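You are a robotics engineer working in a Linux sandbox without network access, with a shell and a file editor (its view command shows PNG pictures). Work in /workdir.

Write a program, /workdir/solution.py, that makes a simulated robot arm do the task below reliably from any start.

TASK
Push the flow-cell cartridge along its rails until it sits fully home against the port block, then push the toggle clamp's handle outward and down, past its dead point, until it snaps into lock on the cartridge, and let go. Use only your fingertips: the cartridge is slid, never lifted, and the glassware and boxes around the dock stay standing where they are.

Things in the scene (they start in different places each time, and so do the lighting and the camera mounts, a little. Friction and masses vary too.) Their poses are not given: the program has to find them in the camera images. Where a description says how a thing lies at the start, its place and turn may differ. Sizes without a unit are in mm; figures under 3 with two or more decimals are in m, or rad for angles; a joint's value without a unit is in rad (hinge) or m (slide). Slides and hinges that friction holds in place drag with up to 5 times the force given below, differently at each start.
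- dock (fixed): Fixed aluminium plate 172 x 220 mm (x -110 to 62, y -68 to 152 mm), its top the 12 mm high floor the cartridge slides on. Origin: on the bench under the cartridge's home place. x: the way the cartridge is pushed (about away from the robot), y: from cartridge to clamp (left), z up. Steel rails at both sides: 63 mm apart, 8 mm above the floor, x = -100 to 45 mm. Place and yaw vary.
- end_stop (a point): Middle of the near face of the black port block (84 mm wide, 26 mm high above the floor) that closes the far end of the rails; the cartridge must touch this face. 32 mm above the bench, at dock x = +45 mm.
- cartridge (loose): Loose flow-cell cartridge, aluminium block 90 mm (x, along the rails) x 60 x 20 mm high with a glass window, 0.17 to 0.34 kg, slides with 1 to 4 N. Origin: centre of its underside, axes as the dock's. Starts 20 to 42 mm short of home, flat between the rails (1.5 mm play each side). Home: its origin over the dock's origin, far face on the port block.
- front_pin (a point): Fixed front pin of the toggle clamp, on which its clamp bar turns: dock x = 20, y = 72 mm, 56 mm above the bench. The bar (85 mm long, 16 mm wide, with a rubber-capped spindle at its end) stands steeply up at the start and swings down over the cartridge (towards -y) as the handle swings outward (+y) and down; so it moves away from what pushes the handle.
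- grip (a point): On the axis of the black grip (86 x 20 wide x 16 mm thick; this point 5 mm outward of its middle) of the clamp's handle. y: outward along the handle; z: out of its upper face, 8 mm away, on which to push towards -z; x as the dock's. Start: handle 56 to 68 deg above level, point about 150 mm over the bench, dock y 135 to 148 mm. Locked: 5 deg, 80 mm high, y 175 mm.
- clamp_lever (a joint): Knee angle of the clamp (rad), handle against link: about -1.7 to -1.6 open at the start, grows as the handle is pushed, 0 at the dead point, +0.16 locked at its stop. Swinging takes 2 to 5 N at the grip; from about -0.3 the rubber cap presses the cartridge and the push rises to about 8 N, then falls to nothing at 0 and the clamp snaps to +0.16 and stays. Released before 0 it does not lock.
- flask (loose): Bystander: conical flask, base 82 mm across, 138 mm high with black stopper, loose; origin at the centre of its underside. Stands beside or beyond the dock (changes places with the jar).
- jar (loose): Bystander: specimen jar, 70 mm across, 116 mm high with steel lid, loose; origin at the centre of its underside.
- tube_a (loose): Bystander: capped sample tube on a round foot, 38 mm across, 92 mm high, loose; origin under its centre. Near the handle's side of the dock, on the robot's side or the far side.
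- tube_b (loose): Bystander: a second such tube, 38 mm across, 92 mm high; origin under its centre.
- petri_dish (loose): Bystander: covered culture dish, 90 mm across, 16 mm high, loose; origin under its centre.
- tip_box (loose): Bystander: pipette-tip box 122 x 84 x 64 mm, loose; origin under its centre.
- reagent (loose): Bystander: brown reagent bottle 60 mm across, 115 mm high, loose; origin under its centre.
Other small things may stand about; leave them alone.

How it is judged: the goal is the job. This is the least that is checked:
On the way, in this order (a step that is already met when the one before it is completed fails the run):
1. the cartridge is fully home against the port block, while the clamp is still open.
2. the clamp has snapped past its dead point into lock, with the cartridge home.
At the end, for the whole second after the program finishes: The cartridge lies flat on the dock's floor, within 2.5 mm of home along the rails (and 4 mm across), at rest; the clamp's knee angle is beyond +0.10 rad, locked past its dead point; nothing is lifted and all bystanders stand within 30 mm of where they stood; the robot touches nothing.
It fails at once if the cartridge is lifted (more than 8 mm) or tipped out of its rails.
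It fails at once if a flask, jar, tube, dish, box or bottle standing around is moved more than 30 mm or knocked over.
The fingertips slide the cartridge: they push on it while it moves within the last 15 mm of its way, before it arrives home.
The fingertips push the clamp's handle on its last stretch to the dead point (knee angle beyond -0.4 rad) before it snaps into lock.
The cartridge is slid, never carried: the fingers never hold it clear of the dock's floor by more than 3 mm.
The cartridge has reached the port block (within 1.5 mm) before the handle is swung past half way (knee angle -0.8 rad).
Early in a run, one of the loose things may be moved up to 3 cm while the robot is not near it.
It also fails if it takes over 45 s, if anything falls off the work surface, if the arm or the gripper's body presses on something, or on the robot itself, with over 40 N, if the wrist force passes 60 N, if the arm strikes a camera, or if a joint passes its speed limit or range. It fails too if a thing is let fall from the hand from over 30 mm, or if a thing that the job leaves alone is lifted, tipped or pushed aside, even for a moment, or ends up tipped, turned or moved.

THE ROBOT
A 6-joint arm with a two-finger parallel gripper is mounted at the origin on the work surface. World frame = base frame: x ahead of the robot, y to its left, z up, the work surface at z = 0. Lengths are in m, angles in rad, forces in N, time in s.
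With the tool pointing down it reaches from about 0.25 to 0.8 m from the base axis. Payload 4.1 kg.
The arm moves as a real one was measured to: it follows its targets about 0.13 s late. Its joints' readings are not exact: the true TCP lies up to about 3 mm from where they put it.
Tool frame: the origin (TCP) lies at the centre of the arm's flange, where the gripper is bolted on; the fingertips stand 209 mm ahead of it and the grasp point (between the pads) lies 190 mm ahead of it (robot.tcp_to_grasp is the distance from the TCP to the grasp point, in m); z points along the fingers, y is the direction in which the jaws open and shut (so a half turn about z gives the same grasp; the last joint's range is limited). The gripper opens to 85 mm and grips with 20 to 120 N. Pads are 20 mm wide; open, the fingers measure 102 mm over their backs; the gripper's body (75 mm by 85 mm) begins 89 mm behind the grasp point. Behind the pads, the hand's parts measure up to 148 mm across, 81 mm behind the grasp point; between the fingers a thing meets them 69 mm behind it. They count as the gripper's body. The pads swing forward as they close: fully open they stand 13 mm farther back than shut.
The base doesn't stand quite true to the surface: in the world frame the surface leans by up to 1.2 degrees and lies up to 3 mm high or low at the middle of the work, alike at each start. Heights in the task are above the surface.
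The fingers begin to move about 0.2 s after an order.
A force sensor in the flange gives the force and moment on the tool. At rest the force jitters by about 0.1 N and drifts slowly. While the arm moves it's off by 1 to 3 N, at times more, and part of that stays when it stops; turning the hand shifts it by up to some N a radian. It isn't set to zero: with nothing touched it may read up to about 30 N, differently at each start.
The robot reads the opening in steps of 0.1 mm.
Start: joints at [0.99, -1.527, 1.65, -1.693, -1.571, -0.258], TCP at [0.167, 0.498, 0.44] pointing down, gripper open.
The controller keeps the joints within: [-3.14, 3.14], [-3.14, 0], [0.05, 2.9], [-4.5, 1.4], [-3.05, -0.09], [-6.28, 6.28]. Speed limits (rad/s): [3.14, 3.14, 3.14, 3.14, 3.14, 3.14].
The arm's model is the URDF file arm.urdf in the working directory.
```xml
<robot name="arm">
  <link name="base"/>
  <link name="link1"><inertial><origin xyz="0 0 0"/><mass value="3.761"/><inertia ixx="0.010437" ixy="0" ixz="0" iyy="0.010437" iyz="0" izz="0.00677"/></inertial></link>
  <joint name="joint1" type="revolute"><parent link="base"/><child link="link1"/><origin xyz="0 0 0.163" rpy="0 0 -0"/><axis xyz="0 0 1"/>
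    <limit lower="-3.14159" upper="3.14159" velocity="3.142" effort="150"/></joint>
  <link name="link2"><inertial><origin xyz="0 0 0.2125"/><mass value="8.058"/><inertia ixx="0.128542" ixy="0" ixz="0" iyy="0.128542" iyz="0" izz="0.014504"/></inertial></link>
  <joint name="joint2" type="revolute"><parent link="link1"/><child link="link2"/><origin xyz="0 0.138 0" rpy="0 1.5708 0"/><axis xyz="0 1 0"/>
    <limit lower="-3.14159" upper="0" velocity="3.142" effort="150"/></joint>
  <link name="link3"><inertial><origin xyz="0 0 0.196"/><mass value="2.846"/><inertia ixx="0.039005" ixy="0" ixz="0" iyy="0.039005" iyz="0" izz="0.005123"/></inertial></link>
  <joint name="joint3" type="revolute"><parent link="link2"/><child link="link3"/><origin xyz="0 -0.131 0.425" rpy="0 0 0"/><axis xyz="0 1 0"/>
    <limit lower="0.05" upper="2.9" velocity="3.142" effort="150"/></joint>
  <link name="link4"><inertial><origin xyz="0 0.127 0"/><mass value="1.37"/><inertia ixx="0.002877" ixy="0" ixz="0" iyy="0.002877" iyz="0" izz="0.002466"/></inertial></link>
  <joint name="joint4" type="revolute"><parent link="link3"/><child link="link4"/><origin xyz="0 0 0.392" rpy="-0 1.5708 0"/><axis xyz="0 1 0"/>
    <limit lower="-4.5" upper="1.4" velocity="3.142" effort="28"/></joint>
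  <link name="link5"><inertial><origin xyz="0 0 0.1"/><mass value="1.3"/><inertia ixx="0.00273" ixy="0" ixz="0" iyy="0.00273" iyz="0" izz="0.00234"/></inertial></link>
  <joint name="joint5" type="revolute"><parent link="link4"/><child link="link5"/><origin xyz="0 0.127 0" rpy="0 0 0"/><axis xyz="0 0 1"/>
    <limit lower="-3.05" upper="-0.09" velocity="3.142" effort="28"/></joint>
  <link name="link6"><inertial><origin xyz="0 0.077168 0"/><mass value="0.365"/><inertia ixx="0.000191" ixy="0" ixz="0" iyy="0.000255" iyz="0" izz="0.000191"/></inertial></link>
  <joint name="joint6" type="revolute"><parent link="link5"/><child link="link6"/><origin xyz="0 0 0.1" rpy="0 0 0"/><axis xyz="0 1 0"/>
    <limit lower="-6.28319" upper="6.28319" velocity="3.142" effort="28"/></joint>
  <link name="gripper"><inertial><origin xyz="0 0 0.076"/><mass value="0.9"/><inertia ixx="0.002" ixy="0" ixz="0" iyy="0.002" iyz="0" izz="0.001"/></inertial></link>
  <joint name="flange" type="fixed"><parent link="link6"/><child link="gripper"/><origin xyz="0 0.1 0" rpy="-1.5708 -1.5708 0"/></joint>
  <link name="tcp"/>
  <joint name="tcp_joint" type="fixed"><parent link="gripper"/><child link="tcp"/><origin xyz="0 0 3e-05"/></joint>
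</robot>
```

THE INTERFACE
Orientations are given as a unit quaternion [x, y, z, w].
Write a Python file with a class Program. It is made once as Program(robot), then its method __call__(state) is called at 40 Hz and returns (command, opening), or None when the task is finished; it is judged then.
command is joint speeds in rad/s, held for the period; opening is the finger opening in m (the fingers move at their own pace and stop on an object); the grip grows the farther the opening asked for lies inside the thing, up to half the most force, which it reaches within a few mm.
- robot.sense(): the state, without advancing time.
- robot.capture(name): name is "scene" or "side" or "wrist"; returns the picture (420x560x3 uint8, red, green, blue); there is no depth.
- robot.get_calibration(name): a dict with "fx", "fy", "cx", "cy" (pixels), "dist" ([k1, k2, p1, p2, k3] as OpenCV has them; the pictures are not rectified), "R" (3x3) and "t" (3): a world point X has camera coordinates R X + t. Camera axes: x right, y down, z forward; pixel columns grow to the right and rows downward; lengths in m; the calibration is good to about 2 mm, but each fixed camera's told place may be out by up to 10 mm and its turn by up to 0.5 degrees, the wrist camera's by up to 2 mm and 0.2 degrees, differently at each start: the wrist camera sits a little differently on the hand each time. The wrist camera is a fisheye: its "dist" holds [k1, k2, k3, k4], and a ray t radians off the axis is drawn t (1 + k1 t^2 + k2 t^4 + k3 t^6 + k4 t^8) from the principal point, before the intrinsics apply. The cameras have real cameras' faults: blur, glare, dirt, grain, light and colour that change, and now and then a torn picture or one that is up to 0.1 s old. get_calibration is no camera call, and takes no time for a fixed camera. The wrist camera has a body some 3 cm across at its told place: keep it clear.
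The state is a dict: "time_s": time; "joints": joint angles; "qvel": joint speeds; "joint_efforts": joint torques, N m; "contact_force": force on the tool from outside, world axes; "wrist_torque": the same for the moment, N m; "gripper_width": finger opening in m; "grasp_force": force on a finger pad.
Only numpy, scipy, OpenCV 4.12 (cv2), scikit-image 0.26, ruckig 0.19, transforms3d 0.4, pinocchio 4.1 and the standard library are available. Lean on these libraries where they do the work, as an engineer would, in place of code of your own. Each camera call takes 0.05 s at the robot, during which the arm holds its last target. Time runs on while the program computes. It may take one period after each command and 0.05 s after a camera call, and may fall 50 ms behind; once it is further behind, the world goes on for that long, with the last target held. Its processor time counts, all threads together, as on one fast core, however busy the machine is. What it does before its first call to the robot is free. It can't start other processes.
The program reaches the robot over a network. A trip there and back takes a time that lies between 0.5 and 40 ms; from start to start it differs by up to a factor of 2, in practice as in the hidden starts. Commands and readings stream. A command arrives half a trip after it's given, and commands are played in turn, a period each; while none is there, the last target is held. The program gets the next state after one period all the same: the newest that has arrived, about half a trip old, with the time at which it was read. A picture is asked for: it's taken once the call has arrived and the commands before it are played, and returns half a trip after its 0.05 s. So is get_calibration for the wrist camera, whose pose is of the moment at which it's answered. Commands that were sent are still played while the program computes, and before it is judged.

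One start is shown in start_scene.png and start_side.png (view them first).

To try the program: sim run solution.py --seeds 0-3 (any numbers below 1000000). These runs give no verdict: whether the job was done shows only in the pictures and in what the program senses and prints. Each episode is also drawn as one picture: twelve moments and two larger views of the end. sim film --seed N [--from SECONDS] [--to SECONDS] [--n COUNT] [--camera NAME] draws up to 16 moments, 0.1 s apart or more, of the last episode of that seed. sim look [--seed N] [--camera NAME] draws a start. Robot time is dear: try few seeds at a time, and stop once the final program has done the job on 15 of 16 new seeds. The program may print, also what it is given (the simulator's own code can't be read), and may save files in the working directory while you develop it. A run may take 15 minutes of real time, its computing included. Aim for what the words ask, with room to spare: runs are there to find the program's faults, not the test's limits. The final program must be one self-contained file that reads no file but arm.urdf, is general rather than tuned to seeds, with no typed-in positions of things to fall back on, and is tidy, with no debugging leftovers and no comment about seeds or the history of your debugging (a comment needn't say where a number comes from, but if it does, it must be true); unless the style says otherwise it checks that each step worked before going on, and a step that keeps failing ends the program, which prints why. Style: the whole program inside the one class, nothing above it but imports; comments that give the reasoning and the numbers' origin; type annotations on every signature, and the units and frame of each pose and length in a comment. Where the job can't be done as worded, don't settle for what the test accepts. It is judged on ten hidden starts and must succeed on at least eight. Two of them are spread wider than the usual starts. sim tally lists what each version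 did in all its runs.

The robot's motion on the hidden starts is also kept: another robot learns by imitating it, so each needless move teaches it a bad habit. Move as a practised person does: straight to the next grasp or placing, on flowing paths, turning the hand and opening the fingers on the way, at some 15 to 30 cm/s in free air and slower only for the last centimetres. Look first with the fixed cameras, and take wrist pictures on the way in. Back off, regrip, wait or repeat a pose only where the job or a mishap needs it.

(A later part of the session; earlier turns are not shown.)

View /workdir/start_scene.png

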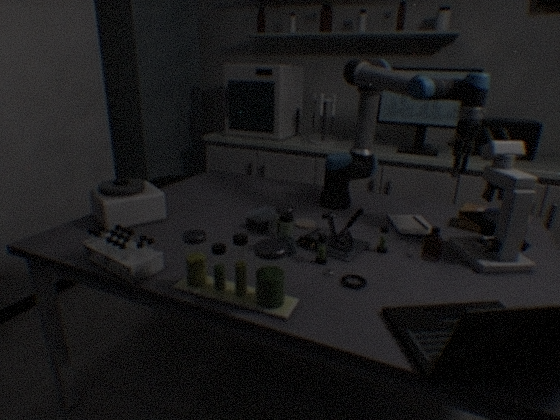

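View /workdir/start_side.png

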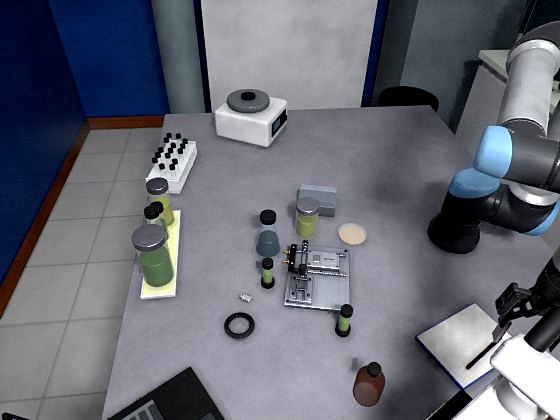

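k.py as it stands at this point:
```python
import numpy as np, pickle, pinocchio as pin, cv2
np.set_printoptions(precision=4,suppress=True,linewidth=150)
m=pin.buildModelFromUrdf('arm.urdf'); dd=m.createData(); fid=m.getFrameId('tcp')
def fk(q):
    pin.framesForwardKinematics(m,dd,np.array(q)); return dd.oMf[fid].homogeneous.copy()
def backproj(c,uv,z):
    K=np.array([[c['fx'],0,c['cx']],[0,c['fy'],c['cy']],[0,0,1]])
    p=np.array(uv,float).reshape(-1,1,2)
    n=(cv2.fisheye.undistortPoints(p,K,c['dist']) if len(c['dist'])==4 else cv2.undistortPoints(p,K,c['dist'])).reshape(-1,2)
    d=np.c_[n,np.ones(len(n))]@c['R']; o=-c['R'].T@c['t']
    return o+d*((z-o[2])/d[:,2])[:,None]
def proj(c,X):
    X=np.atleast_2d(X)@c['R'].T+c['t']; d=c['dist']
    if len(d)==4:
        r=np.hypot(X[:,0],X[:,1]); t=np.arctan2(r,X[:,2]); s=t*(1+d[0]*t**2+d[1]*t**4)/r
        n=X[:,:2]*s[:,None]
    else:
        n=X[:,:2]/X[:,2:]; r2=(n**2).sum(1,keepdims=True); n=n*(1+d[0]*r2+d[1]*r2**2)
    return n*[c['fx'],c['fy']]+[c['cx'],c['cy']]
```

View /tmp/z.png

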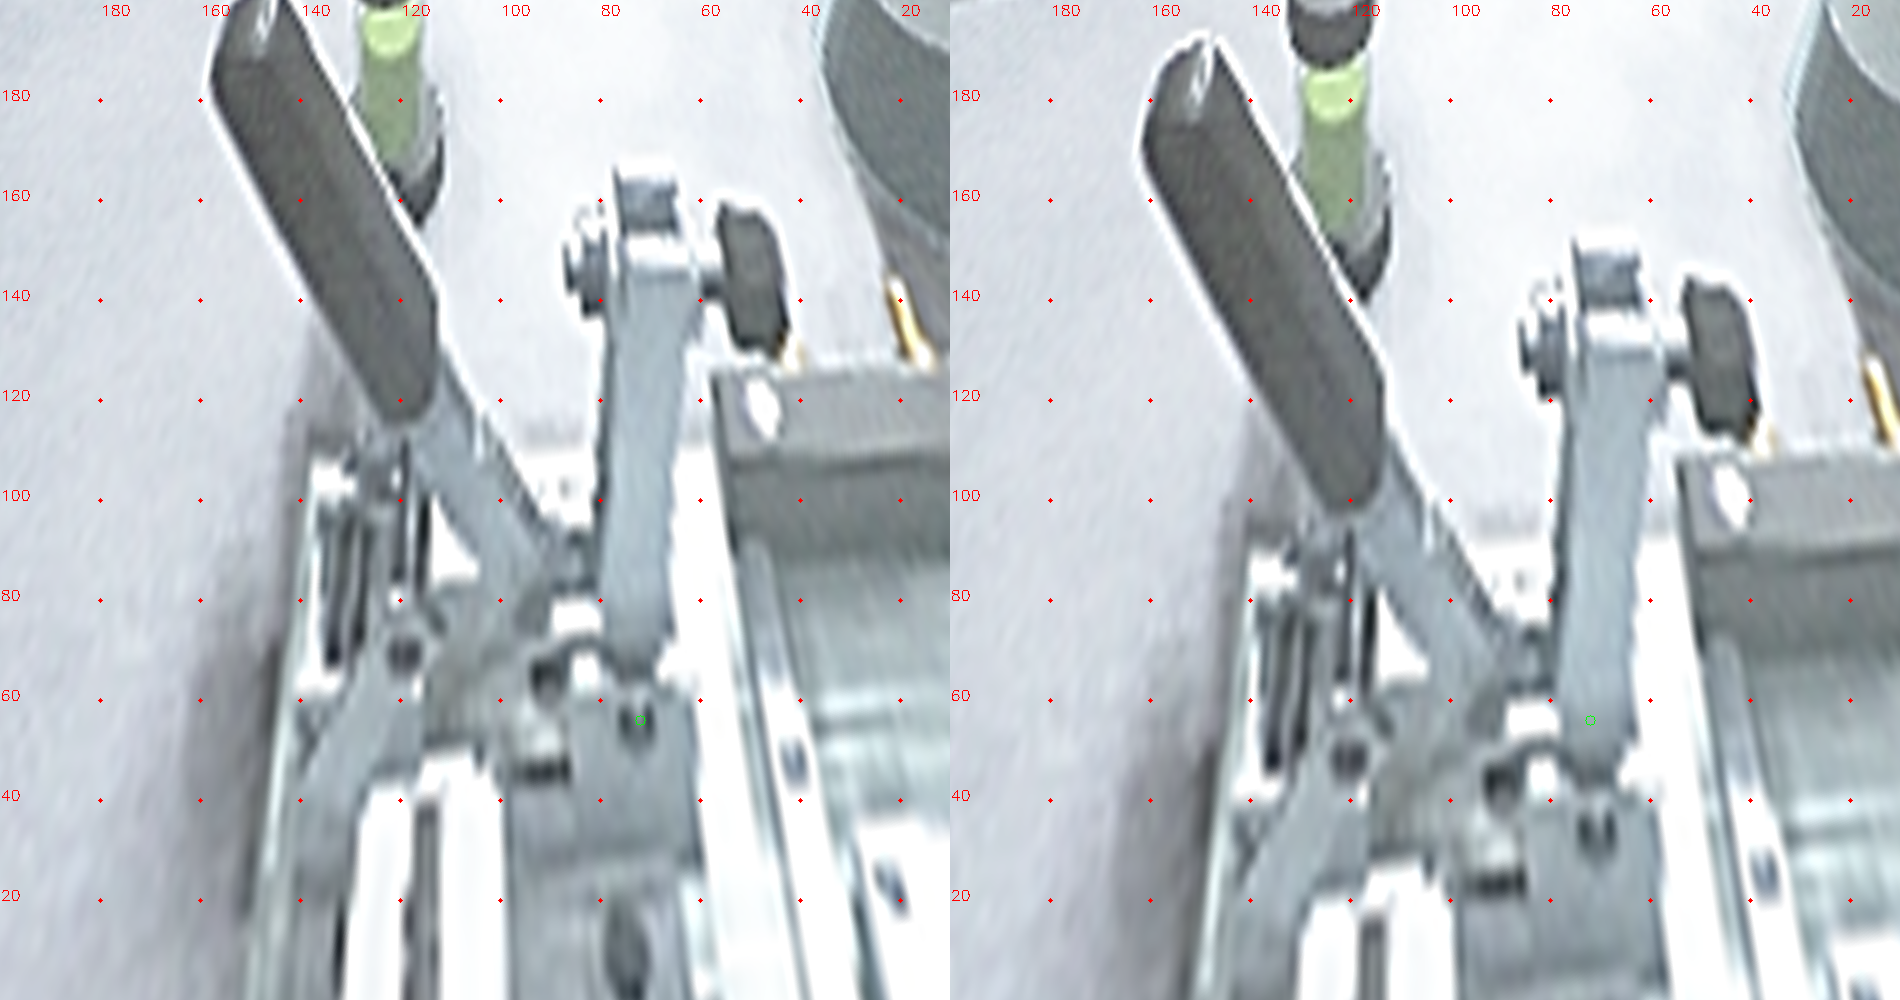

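```bash
cd /workdir; for s in $(seq 12 39); do f=$(sim look --seed $s --camera side | awk '{print $2}'); mv $f looks/side_$s.png; done; cp start_side.png looks/side_40.png
cat > fb.py <<'E'
import numpy as np
from scipy.optimize import least_squares
# four-bar: A front pin, B on bar, C on handle, D rear pin
A=np.array([72,56.])
def state(p,k):
    ab,bc,cd,dy,dz,off,gl,gn=p; D=np.array([dy,dz])
    bd=np.sqrt(bc*bc+cd*cd+2*bc*cd*np.cos(k)); ad=np.linalg.norm(D-A)
    a=np.arctan2(*(D-A)[::-1])+np.arccos(np.clip((ab*ab+ad*ad-bd*bd)/(2*ab*ad),-1,1))
    B=A+ab*np.array([np.cos(a),np.sin(a)])
    th=np.arctan2(*(D-B)[::-1])+np.arctan2(cd*np.sin(-k),bc+cd*np.cos(k))+off
    e=np.array([np.cos(th),np.sin(th)]);n=np.array([-e[1],e[0]])
    return np.degrees(th),B+gl*e+gn*n,np.degrees(a),B
def f(x):
    p=x[:8];k1,k2=x[8:]
    l=state(p,.16);a=state(p,k1);b=state(p,k2);m=state(p,(k1+k2)/2+0*.02)
    return np.r_[l[0]-5,l[1]-[175,80],a[0]-56,a[1][0]-148,b[0]-68,b[1][0]-135,((a[1][1]+b[1][1])/2-150)/2,(k1+1.6)/.04,(k2+1.7)/.04,(p[3]-119)/1.5,(p[4]-70)/3,(l[2]-m[2]-82)/6,(m[3]-[91,63])/3,p[7]/6,p[5]/.2]
r=least_squares(f,[20,25,23,119,70,0.1,103,0,-1.6,-1.7]);print(r.x.round(2),r.fun.round(1))
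for k in [r.x[9],r.x[8],-1.5,-1.3,-1.1,-.8,-.6,-.4,-.3,-.15,0,.1,.16]:
    s=state(r.x[:8],k);print(round(k,2),round(s[0],1),s[1].round(1),round(s[2]),s[3].round(1))
E
python3 fb.py
```

```text
[ 16.88  29.56  19.95 120.34  72.22   0.18 103.37  -3.83  -1.6   -1.73] [ 1.  -0.8 -0.2 -0.6 -0.4 -2.4 -0.8  0.7  0.  -0.7  0.9  0.7 -1.2 -1.
 -0.5 -0.6  0.9]
-1.73 65.6 [134.2 153.9] 19 [88.  61.4]
-1.6 55.4 [147.6 148.7] 36 [85.7 65.8]
-1.5 49.5 [153.8 144.2] 46 [83.8 68.1]
-1.3 41.6 [160.4 136.3] 60 [80.5 70.6]
-1.1 35.6 [164.1 128.9] 70 [77.8 71.8]
-0.8 28.0 [167.6 117.9] 81 [74.6 72.7]
-0.6 23.4 [169.4 110.3] 87 [73.  72.9]
-0.4 18.8 [170.9 102.6] 91 [71.8 72.9]
-0.3 16.5 [171.5  98.6] 92 [71.4 72.9]
-0.15 13.1 [172.5  92.6] 94 [71.  72.8]
0 9.7 [173.4  86.4] 94 [70.8 72.8]
0.1 7.4 [173.9  82.3] 94 [70.9 72.8]
0.16 6.0 [174.2  79.8] 93 [71.  72.8]
```

```bash
cd /workdir; cat > solution.py <<'E'
from typing import Any, Callable, Generator, Iterator, Optional

import cv2
import numpy as np
import pinocchio as pin
from ruckig import InputParameter, Ruckig, Trajectory
from scipy.interpolate import BSpline
from scipy.optimize import least_squares


class Program:
    """Slides the cartridge home and locks the toggle clamp, both with the shut fingertips.

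    The side camera finds the dock roughly; wrist pictures on the way in fix it, and the
    cartridge on it, by their screw heads. Both pushes end by feel and are checked by sight.

    Lengths are in m, angles in rad, forces in N, times in s. A pose is a pin.SE3. "Dock frame"
    is the task's: origin on the bench under the cartridge's home, x along the push, y towards
    the clamp, z up. "The tip" is the middle of the shut fingertips' end.
    """

    class Failure(Exception):
        """A step that cannot be completed; its text says why."""

    DT = 0.025  # s, control period

    # Screw heads, dock frame (m), triangulated from wrist pictures: plate, rails, clamp's foot.
    DOCK_SCREWS = 1e-3 * np.array(
        [(x, y, 14.0) for x, y in ((-100, -58), (-100, 142), (52, -58))]
        + [(x, y, 20.5) for x in (-80, -30, 20) for y in (-36.8, 36.8)]
        + [(-1, y, 30.0) for y in (76, 129)])
    # The same on the cartridge when it is home, dock frame (m).
    CARTRIDGE_SCREWS = 1e-3 * np.array([(x, y, 32.2) for x in (-39, 39) for y in (-23.8, 23.8)])
    VIEW_HEIGHT = 0.020  # m over the bench: pictures are redrawn on the plane of the rails' top

    def __init__(self, robot: Any) -> None:
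        self.robot = robot
        cv2.setNumThreads(1)

    # ------------------------------------------------------------------ seeing

    @staticmethod
    def level_pose(x: float, y: float, yaw: float) -> pin.SE3:
        """The pose shifted by x, y (m) and turned by yaw (rad) about z."""
        return pin.SE3(pin.rpy.rpyToMatrix(0.0, 0.0, yaw), np.array([x, y, 0.0]))

    @staticmethod
    def placed(pose: pin.SE3, points: np.ndarray) -> np.ndarray:
        """Points (n x 3, m) of the pose's own frame, in its parent frame."""
        return points @ pose.rotation.T + pose.translation

    def top_view(self, picture: np.ndarray, lens: dict, camera: pin.SE3, corner: np.ndarray,
                 size: tuple[int, int], pitch: float) -> np.ndarray:
        """Log brightness on the plane z = VIEW_HEIGHT of the frame that `camera` is given in.

        Columns run along x and rows along y from `corner` (m), `pitch` m apart. The logarithm
        turns contrasts into ratios, which do not depend on the strength of the light.
        """
        origin = np.r_[corner, self.VIEW_HEIGHT] - camera.translation
        to_ray = camera.rotation.T @ np.c_[(pitch, 0, 0), (0, pitch, 0), origin]
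        intrinsics = np.array([[lens["fx"], 0, lens["cx"]], [0, lens["fy"], lens["cy"]], [0, 0, 1]])
        model = cv2.fisheye if len(lens["dist"]) == 4 else cv2
        maps = model.initUndistortRectifyMap(intrinsics, np.asarray(lens["dist"], float),
                                             np.linalg.inv(to_ray), np.eye(3), size, cv2.CV_32FC1)
        grey = cv2.cvtColor(picture, cv2.COLOR_RGB2GRAY).astype(np.float32)
        return cv2.remap(np.log(grey + 10), *maps, cv2.INTER_LINEAR,
                         borderMode=cv2.BORDER_REPLICATE)

    def cast(self, points: np.ndarray, eye: np.ndarray) -> np.ndarray:
        """Where points (n x 3, m) appear in the top view's plane (n x 2, m), seen from `eye`."""
        rays = points - eye
        return eye[:2] + rays[:, :2] * (self.VIEW_HEIGHT - eye[2]) / rays[:, 2:]

    @staticmethod
    def votes(image: np.ndarray, cells: np.ndarray, size: tuple[int, int]) -> np.ndarray:
        """Sum of the image over the cells (n x 2, column and row), for every shift up to `size`."""
        total = np.zeros(size[::-1], np.float32)
        for column, row in np.rint(cells).astype(int):
            total += image[row:row + size[1], column:column + size[0]]
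        return total

    def search_bench(self, picture: np.ndarray, lens: dict) -> tuple[pin.SE3, float]:
        """The dock's rough world pose from a fixed camera, and the score (0 to 1) of the match.

        The metal's brightness changes with every light, so only the edges' directions are matched.
        """
        # Straight edges in the dock frame (mm): start, end, height.
        along = [(-110, 62, y, 12) for y in (-68, 152)]
        along += [(-100, 45, y, 20) for y in (-41, 32, 41)]
        along += [(-65, 5, y, 32) for y in (-30, 30)] + [(-10, 50, 146, 22)]
        across = [(-68, 152, -110, 12), (45, 152, 62, 12), (56, 146, -10, 22)]
        across += [(-42, 42, x, 38) for x in (45, 61)]
        along = 1e-3 * np.array([(s, y, z) for a, b, y, z in along for s in range(a + 5, b, 10)])
        across = 1e-3 * np.array([(x, s, z) for a, b, x, z in across for s in range(a + 4, b, 7)])

        # The dock's origin is sought wherever the arm could work on it; world frame (m).
        low, high, pitch, border = np.array([0.25, -0.45]), np.array([0.85, 0.45]), 0.003, 0.21
        shifts = tuple(np.rint((high - low) / pitch).astype(int))
        size = tuple(np.rint((high - low + 2 * border) / pitch).astype(int))
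        camera = pin.SE3(lens["R"], lens["t"]).inverse()
        view = cv2.GaussianBlur(self.top_view(picture, lens, camera, low - border, size, pitch),
                                (0, 0), 0.7)
        slope = (cv2.Sobel(view, cv2.CV_32F, 1, 0) + 1j * cv2.Sobel(view, cv2.CV_32F, 0, 1)) / 8
        # Squaring doubles the angle, so dark-to-light and light-to-dark agree; the divisor
        # gives all edges that stand clear of the grain the same weight.
        floor = 3 * float(np.median(np.abs(slope)))
        field = slope ** 2 / (np.abs(slope) ** 2 + floor ** 2)
        cosine, sine = (cv2.GaussianBlur(part.astype(np.float32), (0, 0), 0.7)
                        for part in (field.real, field.imag))

        eye = camera.translation - np.r_[(low + high) / 2, 0]  # parallax as at the area's middle
        best, pose = -np.inf, pin.SE3.Identity()
        for yaw in np.radians(np.arange(-48, 49, 3)):  # the push is about away from the robot
            turn = self.level_pose(0, 0, yaw)
            crosswise = cv2.addWeighted(cosine, np.cos(2 * yaw), sine, np.sin(2 * yaw), 0)
            cells = [(self.cast(self.placed(turn, e), eye) + border) / pitch
                     for e in (across, along)]
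            # The weaker direction counts, so that a bundle of parallel lines cannot win.
            score = np.minimum(self.votes(crosswise, cells[0], shifts) / len(across),
                               -self.votes(crosswise, cells[1], shifts) / len(along))
            _, top, _, cell = cv2.minMaxLoc(score)
            if top > best:
                best, pose = top, self.level_pose(*(low + pitch * np.array(cell)), yaw)
        self.DBG = (along, across)
        return pose, best
E
cat > t_side.py <<'E'
from k import *
import time,glob,sys
from solution import Program
p=Program(None); cal=pickle.load(open('data/p0.pkl','rb'))['side'][1]
out=[]
for s in range(41):
    im=cv2.imread(f'looks/side_{s}.png'); t=time.time(); T,sc=p.search_bench(im[:,:,::-1].copy(),cal); t=time.time()-t
    c=proj(cal,p.placed(T,np.array([[-.024,.042,.012]])))[0].astype(int)
    # best wrong match: blank out the dock
    m=im.copy(); cv2.circle(m,tuple(map(int,c)),45,[int(v) for v in np.median(im[c[1]-60:c[1]+60,c[0]-60:c[0]+60],axis=(0,1))],-1)
    print(s,T.translation[:2],round(np.degrees(pin.rpy.matrixToRpy(T.rotation)[2])),round(sc,2),round(p.search_bench(m[:,:,::-1].copy(),cal)[1],2),round(t,2))
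    b=cv2.resize(im[c[1]-60:c[1]+60,c[0]-60:c[0]+60],None,fx=2.4,fy=2.4,interpolation=cv2.INTER_CUBIC)
    for u in proj(cal,p.placed(T,np.array([[-.11,-.068,.012],[-.11,.152,.012],[.062,.152,.012],[.062,-.068,.012],[.053,.042,.038],[.053,-.042,.038]]))): cv2.circle(b,tuple(map(int,(u-c+60.5)*2.4)),2,(0,0,255),-1)
    out.append(b)
out.append(out[0]*0)
cv2.imwrite('/tmp/z.png',np.vstack([np.hstack(out[i*7:i*7+7]) for i in range(6)]))
E
python3 t_side.py
```

View /tmp/z.png

```text
0 [ 0.577 -0.177] -21 0.51 0.2 0.5
1 [0.604 0.132] 21 0.39 0.24 0.22
2 [ 0.544 -0.075] -21 0.5 0.2 0.14
3 [ 0.613 -0.132] 3 0.46 0.25 0.15
4 [ 0.616 -0.027] -18 0.39 0.17 0.21
5 [0.583 0.075] -6 0.45 0.2 0.12
6 [ 0.508 -0.057] -6 0.39 0.2 0.14
7 [0.517 0.102] -9 0.49 0.2 0.13
8 [0.433 0.018] 12 0.33 0.2 0.13
9 [ 0.532 -0.123] 9 0.35 0.19 0.16
10 [ 0.475 -0.153] -18 0.54 0.23 0.13
11 [0.511 0.051] -21 0.51 0.22 0.12
12 [0.529 0.012] -12 0.41 0.22 0.12
13 [ 0.613 -0.015] -12 0.47 0.22 0.12
14 [ 0.481 -0.192] 15 0.39 0.18 0.12
15 [ 0.547 -0.027] -18 0.52 0.2 0.13
16 [ 0.535 -0.192] -3 0.45 0.19 0.13
17 [ 0.64  -0.165] 0 0.37 0.18 0.13
18 [ 0.439 -0.099] -21 0.5 0.19 0.17
19 [0.481 0.12 ] -18 0.52 0.24 0.15
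20 [ 0.556 -0.123] 0 0.43 0.21 0.14
21 [ 0.436 -0.102] -21 0.48 0.14 0.13
22 [ 0.598 -0.084] 6 0.43 0.18 0.12
23 [ 0.631 -0.144] -15 0.43 0.19 0.13
24 [ 0.469 -0.177] 0 0.36 0.25 0.12
25 [ 0.391 -0.183] -6 0.36 0.17 0.13
26 [ 0.595 -0.075] 9 0.52 0.19 0.13
27 [ 0.448 -0.021] -9 0.42 0.2 0.12
28 [0.481 0.108] -18 0.49 0.26 0.14
29 [0.571 0.024] -9 0.55 0.17 0.14
30 [ 0.589 -0.141] 3 0.4 0.21 0.2
31 [ 0.529 -0.219] 3 0.38 0.24 0.15
32 [ 0.628 -0.009] -3 0.43 0.29 0.12
33 [ 0.613 -0.024] -9 0.45 0.22 0.12
34 [ 0.475 -0.021] 3 0.41 0.2 0.11
35 [0.481 0.018] 15 0.33 0.22 0.12
36 [ 0.469 -0.177] -6 0.43 0.18 0.12
37 [ 0.49  -0.153] 6 0.38 0.21 0.13
38 [ 0.541 -0.144] 3 0.4 0.2 0.12
39 [ 0.463 -0.003] -9 0.49 0.2 0.13
40 [0.451 0.084] -15 0.44 0.18 0.13
```

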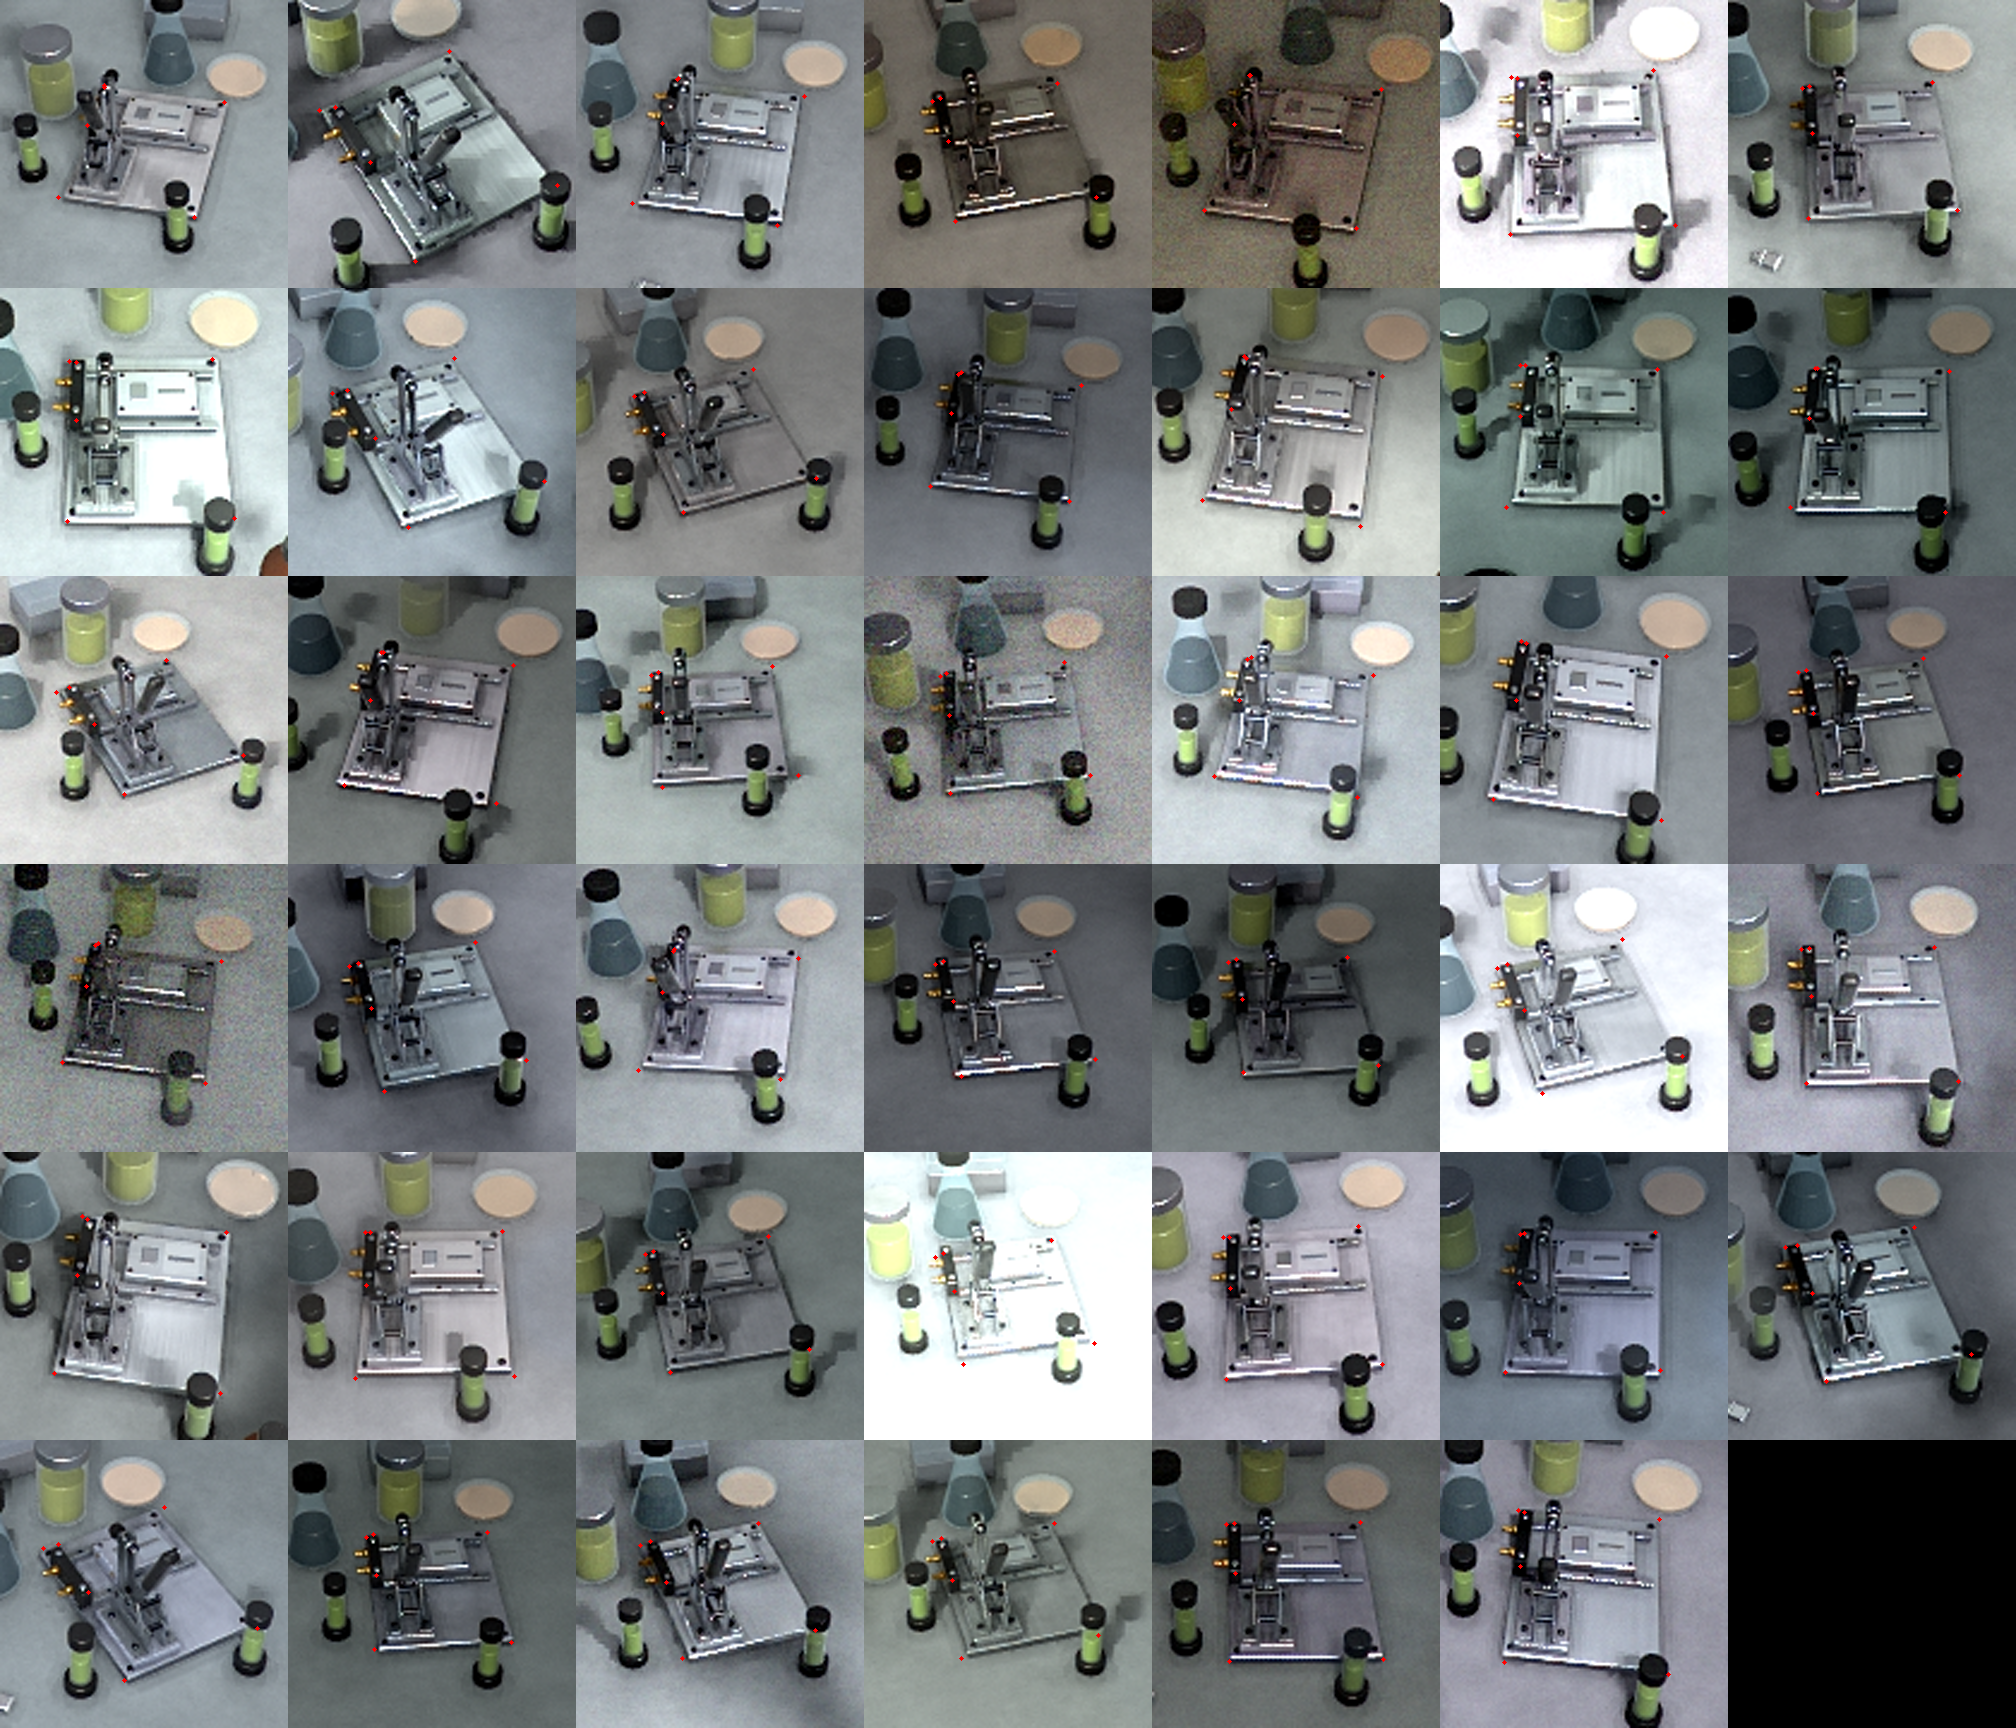

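```bash
cd /workdir; python3 -c "
from k import *
P,L=pickle.load(open('data/p1.pkl','rb'))
t=np.array([l[0]['time_s'] for l in L]);q=np.array([l[0]['joints'] for l in L]);qc=np.array([l[1] for l in L]);qv=np.array([l[0]['qvel'] for l in L])
for i in list(range(0,12))+list(range(36,54))+list(range(86,104)): print(round(t[i],3),(fk(qc[i])[:3,3]*1000).round(1),(fk(q[i])[:3,3]*1000).round(1),qv[i,0].round(3),L[i][0]['contact_force'].round(1),L[i][0]['gripper_width'])
for p in P[10::2]:
  i=np.searchsorted(t,p['a']['time_s']);print((fk(qc[i])[:3,3]-fk(q[i])[:3,3])*1000)
"
```

```text
0.0 [166.5 497.9 439.6] [166.5 497.9 439.6] -0.0 [  2.1 -13.3  -6. ] 0.08542799999999999
0.233 [166.5 497.7 439.7] [166.6 497.9 439.6] -0.0 [  2.1 -13.6  -6. ] 0.08542799999999999
0.258 [166.4 497.  439.8] [166.6 497.9 439.6] -0.0 [  1.8 -13.1  -6.1] 0.08542799999999999
0.283 [166.3 496.  440. ] [166.6 497.9 439.6] -0.002 [  2.3 -13.3  -6. ] 0.08542799999999999
0.308 [166.1 494.6 440.2] [166.6 497.8 439.7] -0.004 [  2.2 -12.7  -6. ] 0.08542799999999999
0.333 [165.8 492.8 440.5] [166.5 497.6 439.7] -0.01 [  2.3 -13.1  -6.1] 0.08542799999999999
0.358 [165.5 490.7 440.9] [166.5 497.2 439.7] -0.018 [  2.6 -12.6  -6.2] 0.08542799999999999
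0.383 [165.2 488.3 441.3] [166.4 496.5 439.8] -0.028 [  2.2 -12.7  -6.7] 0.08542799999999999
0.408 [164.8 485.6 441.8] [166.2 495.5 439.9] -0.038 [  2.  -12.3  -5.8] 0.08542799999999999
0.433 [164.4 482.7 442.3] [166.1 494.3 440.1] -0.049 [  2.1 -12.1  -6.4] 0.08488799999999999
0.458 [164.  479.5 442.8] [165.9 492.7 440.4] -0.059 [  1.9 -12.5  -6.5] 0.08186399999999999
0.483 [163.5 476.  443.4] [165.6 490.9 440.7] -0.07 [  2.7 -11.8  -6.3] 0.078192
1.108 [150.5 383.3 459.4] [152.7 398.2 457.1] -0.162 [  1.5 -12.8  -6.3] 0.0
1.133 [150.3 381.9 459.7] [152.2 395.2 457.6] -0.152 [  1.7 -13.2  -6. ] 0.0
1.158 [150.1 380.9 459.9] [151.8 392.4 458.1] -0.14 [  1.4 -13.8  -6.6] 0.0
1.183 [150.  380.2 460. ] [151.4 389.9 458.5] -0.127 [  1.5 -13.2  -6. ] 0.0
1.208 [150. 380. 460.] [151.1 387.7 458.9] -0.111 [  2.3 -13.4  -6.6] 0.0
1.233 [150. 380. 460.] [150.8 385.8 459.2] -0.094 [  1.7 -13.3  -6.1] 0.0
1.258 [150. 380. 460.] [150.6 384.2 459.5] -0.075 [  2.2 -13.   -6.1] 0.0
1.283 [150. 380. 460.] [150.4 383.  459.7] -0.058 [  2.2 -13.2  -5.8] 0.0
1.308 [150. 380. 460.] [150.3 382.1 459.9] -0.042 [  2.2 -13.   -5.1] 0.0
1.333 [150. 380. 460.] [150.2 381.5 459.9] -0.03 [  2.3 -13.3  -5.5] 0.0
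1.358 [150. 380. 460.] [150.1 381.  460. ] -0.021 [  2.1 -13.2  -6. ] 0.0
1.383 [150. 380. 460.] [150.1 380.7 460. ] -0.015 [  2.3 -12.9  -5.7] 0.0
1.408 [150. 380. 460.] [150.1 380.5 460. ] -0.01 [  2.3 -13.1  -5.9] 0.0
1.433 [150. 380. 460.] [150.  380.3 460. ] -0.007 [  2.8 -12.8  -6.2] 0.0
1.458 [150. 380. 460.] [150.  380.2 460. ] -0.005 [  2.3 -12.7  -5.9] 0.0
1.483 [150. 380. 460.] [150.  380.1 460. ] -0.004 [  2.5 -13.2  -5.8] 0.0
1.508 [150. 380. 460.] [150.  380.1 460. ] -0.003 [  2.1 -12.9  -5.5] 0.0
1.75 [150.1 379.9 460. ] [150. 380. 460.] 0.0 [  2.3 -13.   -5.7] 0.0
2.658 [261.8 304.5 449.7] [232.7 324.6 452.4] -0.588 [  0.5 -13.7  -5.1] 0.0
2.683 [267.3 300.8 449.2] [237.7 321.2 452. ] -0.597 [  0.5 -14.4  -5.3] 0.0
2.708 [272.8 297.1 448.7] [242.8 317.8 451.5] -0.604 [  0.5 -14.7  -5.4] 0.0
2.733 [278.4 293.3 448.2] [248.  314.4 451. ] -0.609 [ -0.3 -14.1  -5.4] 0.0
2.758 [284.  289.6 447.7] [253.2 310.8 450.5] -0.614 [ -0.6 -14.2  -4.4] 0.0
2.783 [289.6 285.8 447.1] [258.6 307.3 450. ] -0.616 [  0.2 -13.2  -4.5] 0.0
2.808 [295.3 281.9 446.6] [263.9 303.6 449.6] -0.617 [ -0.1 -14.2  -4.8] 0.0
2.917 [301.  278.1 446.1] [285.6 289.  447.5] -0.381 [  1.4 -15.8  -6.5] 0.0
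2.942 [306.7 274.2 445.6] [288.5 286.9 447.2] -0.286 [  0.3 -15.1  -5.8] 0.0
2.967 [312.4 270.4 445. ] [291.  285.1 446.9] -0.283 [ -1.6 -13.6  -5.8] 0.0
2.992 [318.2 266.5 444.5] [293.8 283.2 446.7] -0.332 [ -2.2 -13.7  -6.2] 0.0
3.017 [323.9 262.6 444. ] [297.2 280.9 446.5] -0.391 [ -1.4 -13.4  -6.1] 0.0
3.042 [329.6 258.8 443.4] [301.1 278.2 446.1] -0.442 [ -1.9 -14.1  -6.5] 0.0
3.067 [335.4 254.9 442.9] [305.6 275.3 445.8] -0.482 [ -2.2 -13.9  -6.1] 0.0
3.092 [341.  251.1 442.4] [310.4 272.  445.3] -0.509 [ -1.5 -13.5  -7.3] 0.0
3.117 [346.7 247.2 441.9] [315.6 268.6 444.9] -0.526 [ -0.3 -14.3  -5.6] 0.0
3.142 [352.4 243.4 441.3] [320.9 265.1 444.4] -0.535 [ -1.2 -14.   -5.9] 0.0
3.167 [358.  239.6 440.8] [326.3 261.5 443.9] -0.537 [ -1.6 -14.1  -5.8] 0.0
[ 0.0045 -0.0016 -0.0044]
[ 0.001  -0.0011 -0.0078]
[-0.0016  0.0062 -0.0085]
[0.0011 0.0053 0.0078]
[-0.0075  0.0026 -0.0058]
[0.004  0.0057 0.0108]
[-0.0008 -0.0022 -0.0036]
```

```bash
cd /workdir; python3 - <<'E'
s=open('solution.py').read()
s=s.replace("        self.DBG = (along, across)\n","")
s+='''
    def fit_dock(self, picture: np.ndarray, camera: pin.SE3,
                 guess: pin.SE3) -> Optional[tuple[pin.SE3, Optional[float]]]:
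        """Fit the screw heads in a wrist picture, within 40 mm and 10 degrees of `guess`.

        `camera` and `guess` are world poses. Returns the dock's world pose and the cartridge's
        dock x (m; None if it is not seen), or None if the dock is not recognised.
        """
        pitch, reach = 0.001, 0.04
        corner, size = np.array([-0.19, -0.15]), (340, 390)
        local = guess.actInv(camera)
        eye = local.translation
        view = cv2.GaussianBlur(self.top_view(picture, self.lens, local, corner, size, pitch),
                                (0, 0), 2.2)
        # The Hessian's lesser eigenvalue is large on dark spots but not along dark lines.
        xx, yy, xy = (cv2.Sobel(view, cv2.CV_32F, *order) for order in ((2, 0), (0, 2), (1, 1)))
        spots = np.maximum((xx + yy) / 2 - np.hypot((xx - yy) / 2, xy), 0)
        spots = cv2.GaussianBlur(spots, (0, 0), 1.0)
        faint = self.FAINT
        ballot = cv2.dilate(spots / (spots + 2 * faint), np.ones((3, 3), np.uint8))

        def expected(pose: pin.SE3, screws: np.ndarray) -> np.ndarray:
            """Cells of the view in which the screws show if `pose` corrects the guess."""
            return (self.cast(self.placed(pose, screws), eye) - corner) / pitch

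        def nearest(cells: np.ndarray, radius: int) -> tuple[np.ndarray, np.ndarray]:
            """The centre of the spot near each cell, and whether there is one."""
            centres, seen = cells.copy(), np.zeros(len(cells), bool)
            for i, cell in enumerate(np.rint(cells).astype(int)):
                window = cv2.getRectSubPix(spots, (2 * radius + 1,) * 2, cell.astype(float))
                _, top, _, peak = cv2.minMaxLoc(window)
                seen[i] = top > faint and 0 < min(peak) and max(peak) < 2 * radius
                if seen[i]:
                    peak = cell + peak - radius
                    core = cv2.getRectSubPix(spots, (7, 7), peak.astype(float))
                    mass = cv2.moments(np.maximum(core - top / 2, 0))
                    centres[i] = peak - 3 + np.array([mass["m10"], mass["m01"]]) / mass["m00"]
            return centres, seen

        def corrected(change: np.ndarray) -> pin.SE3:
            """Shift (m) and rotation vector (rad) as a pose in the guess's frame."""
            return pin.SE3(pin.exp3(change[3:]), change[:3])

        span = round(reach / pitch)
        best, change = -np.inf, np.zeros(6)
        for height in (-0.012, 0.0, 0.012):  # an old picture shows the dock at another distance
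            for yaw in np.radians(np.arange(-10, 11)):
                trial = np.array([0, 0, height, 0, 0, yaw])
                cells = expected(corrected(trial), self.DOCK_SCREWS) - span
                _, top, _, cell = cv2.minMaxLoc(self.votes(ballot, cells, (2 * span + 1,) * 2))
                if top > best:
                    trial[:2] = pitch * (np.array(cell) - span)
                    best, change = top, trial

        def misfit(change: np.ndarray, screws: np.ndarray, centres: np.ndarray) -> np.ndarray:
            """Errors in cells, and a pull towards level: one picture shows a lean poorly."""
            pose = corrected(change)
            lean = (guess * pose).rotation[:2, 2]
            return np.r_[(expected(pose, screws) - centres).ravel(), lean / 0.02]

        for radius in (5, 3):
            centres, seen = nearest(expected(corrected(change), self.DOCK_SCREWS), radius)
            if seen.sum() < 6:
                return None
            change = least_squares(misfit, change, args=(self.DOCK_SCREWS[seen], centres[seen]),
                                   loss="soft_l1", f_scale=0.5, x_scale="jac", max_nfev=6).x
        pose = corrected(change)
        seen &= np.linalg.norm(expected(pose, self.DOCK_SCREWS) - centres, axis=1) < 1.5
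        self.DBG = (view, spots, expected(pose, self.DOCK_SCREWS), seen, best, np.linalg.norm(expected(pose, self.DOCK_SCREWS) - centres, axis=1))
        if seen.sum() < 7:
            return None

        # The cartridge can only lie somewhere along the rails.
        slides = np.arange(-0.075, 0.004, pitch)
        tracks = [expected(pose, self.CARTRIDGE_SCREWS + (x, 0, 0)) for x in slides]
        cells = np.rint(tracks).astype(int)
        pick = ballot[cells[..., 1], cells[..., 0]].sum(axis=1).argmax()
        centres, seen = nearest(tracks[pick], 4)
        if seen.sum() < 3:
            return guess * pose, None
        step = (tracks[1] - tracks[0]).mean(axis=0)  # cells per pitch of sliding
        rest = np.median((centres - tracks[pick])[seen] @ step) / (step @ step)
        return guess * pose, float(slides[pick] + pitch * rest)
    FAINT = 0.02
'''
open('solution.py','w').write(s)
E
cat > t_wr.py <<'E'
from k import *
import time
from solution import Program
p=Program(None);P,L=pickle.load(open('data/p1.pkl','rb'));p.lens=P[2]['cal']
c=p.lens;HE=pin.SE3(fk(P[2]['e']['joints'])).actInv(pin.SE3(c['R'],c['t']).inverse())
g=p.level_pose(.62,.12,np.radians(24));out=[]
for i in [8,9,10,12,13,14,15,16,20]:
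  for f in ([0,.25,.5,.75,1] if i<10 else [1]):
    q=P[i]['a']['joints']*(1-f)+f*P[i]['b']['joints']
    t=time.time();r=p.fit_dock(P[i]['im'],pin.SE3(fk(q))*HE,g);t=time.time()-t
    print(i,f,r and (r[0].translation*1000,np.degrees(pin.rpy.matrixToRpy(r[0].rotation)),r[1]),round(t,3),p.DBG[3].sum(),round(p.DBG[4],1))
  v,s,e,seen=p.DBG[:4]; print(p.DBG[5].round(1),np.array([s[int(b+.5),int(a+.5)] for a,b in e]).round(3))
  out.append(np.vstack([cv2.normalize(v,None,0,255,cv2.NORM_MINMAX),np.clip(s*2500,0,255)]))
cv2.imwrite('/tmp/z.png',np.hstack(out[:6]))
E
python3 t_wr.py
```

View /tmp/z.png

```text
8 0 (array([601.5181, 135.5045,  -0.7432]), array([ 0.743 , -0.1495, 20.4226]), -0.03502345370384588) 0.078 8 6.0
8 0.25 (array([603.9083, 131.7097,  -1.0514]), array([ 0.7039, -0.1645, 19.9826]), -0.03504037945531054) 0.026 8 6.0
8 0.5 (array([606.2826, 127.9087,  -1.4037]), array([ 0.7237, -0.1642, 19.5341]), -0.03501940307878105) 0.026 8 6.0
8 0.75 (array([608.6046, 124.0841,  -1.6219]), array([ 0.6968, -0.1516, 19.1106]), -0.03500093582404312) 0.028 8 6.0
8 1 (array([610.911 , 120.2472,  -1.9293]), array([ 0.7119, -0.1524, 18.6676]), -0.035002198513942144) 0.024 8 5.9
[1.  0.5 0.8 0.1 0.  1.  0.  0.8 0.  0.4 1.1] [0.134 0.141 0.091 0.051 0.016 0.059 0.002 0.065 0.002 0.103 0.067]
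9 0 (array([603.2893, 134.4735,  -1.7689]), array([ 0.3791, -0.1562, 20.2171]), -0.035151241646192925) 0.026 9 6.9
9 0.25 (array([604.9722, 132.6576,  -1.9099]), array([ 0.364 , -0.1477, 19.9733]), -0.03520206846036005) 0.026 9 6.9
9 0.5 (array([606.6172, 130.7724,  -2.1597]), array([ 0.3738, -0.1537, 19.7106]), -0.035155211911270676) 0.025 9 6.9
9 0.75 (array([608.2573, 128.9048,  -2.2314]), array([ 0.367 , -0.1659, 19.4607]), -0.03514438906127509) 0.027 9 6.9
9 1 (array([609.9106, 127.026 ,  -2.4721]), array([ 0.374 , -0.1398, 19.1947]), -0.03520384675752018) 0.023 9 6.9
[0.4 0.7 0.3 0.2 0.3 0.8 0.  0.3 0.  0.1 0.8] [0.144 0.166 0.123 0.124 0.059 0.127 0.009 0.066 0.012 0.057 0.086]
10 1 (array([604.7342, 132.9506,  -2.9026]), array([ 0.1577,  0.025 , 20.2864]), -0.035130676850750275) 0.025 10 7.2
[0.4 0.4 0.2 0.2 0.5 0.8 0.3 0.6 0.  0.3 1. ] [0.119 0.161 0.096 0.13  0.051 0.123 0.06  0.075 0.013 0.055 0.068]
12 1 (array([605.0695, 133.0743,  -1.9044]), array([ 0.2181,  0.3879, 20.1985]), -0.03526269954101176) 0.037 11 6.8
[0.4 0.  0.8 0.5 0.5 0.8 0.3 0.5 0.1 0.1 0.4] [0.117 0.098 0.098 0.071 0.049 0.056 0.056 0.075 0.038 0.032 0.057]
13 1 (array([605.077 , 133.0873,  -1.763 ]), array([ 0.2175,  0.3704, 20.2092]), -0.035232929484336865) 0.049 11 6.8
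[0.4 0.1 0.8 0.5 0.5 0.8 0.3 0.4 0.2 0.1 0.3] [0.114 0.097 0.096 0.07  0.048 0.054 0.057 0.073 0.039 0.031 0.057]
14 1 (array([605.0659, 132.865 ,  -2.1503]), array([ 0.5507,  0.2039, 20.2413]), -0.035175558315085585) 0.032 11 6.7
[0.3 0.4 1.1 0.4 0.2 0.6 0.2 0.7 0.2 0.3 0.4] [0.1   0.081 0.071 0.081 0.051 0.08  0.05  0.067 0.036 0.035 0.056]
15 1 (array([605.0879, 132.8596,  -1.9455]), array([ 0.7209,  0.46  , 20.1285]), -0.035331992775887236) 0.033 11 6.7
[0.5 0.2 1.1 0.4 0.2 0.6 0.4 0.5 0.1 0.2 0.4] [0.1   0.083 0.073 0.081 0.049 0.08  0.05  0.063 0.037 0.037 0.058]
16 1 (array([605.0227, 133.1184,  -1.0673]), array([ 0.32  , -0.012 , 20.1503]), -0.03517350410332669) 0.032 11 6.7
[0.4 0.1 1.  0.5 0.3 0.9 0.5 0.2 0.1 0.2 0.3] [0.116 0.113 0.075 0.064 0.068 0.071 0.031 0.073 0.022 0.046 0.06 ]
20 1 (array([603.9204, 134.4711,  -0.7183]), array([ 0.7052, -1.02  , 20.4068]), -0.035387276559510523) 0.052 9 6.5
[0.4 0.  0.6 0.3 0.4 0.4 0.6 0.5 0.6 1.  0. ] [0.154 0.    0.106 0.159 0.044 0.182 0.097 0.102 0.049 0.103 0.   ]
[ WARN:0@2.030] global loadsave.cpp:1063 imwrite_ Unsupported depth image for selected encoder is fallbacked to CV_8U.
```

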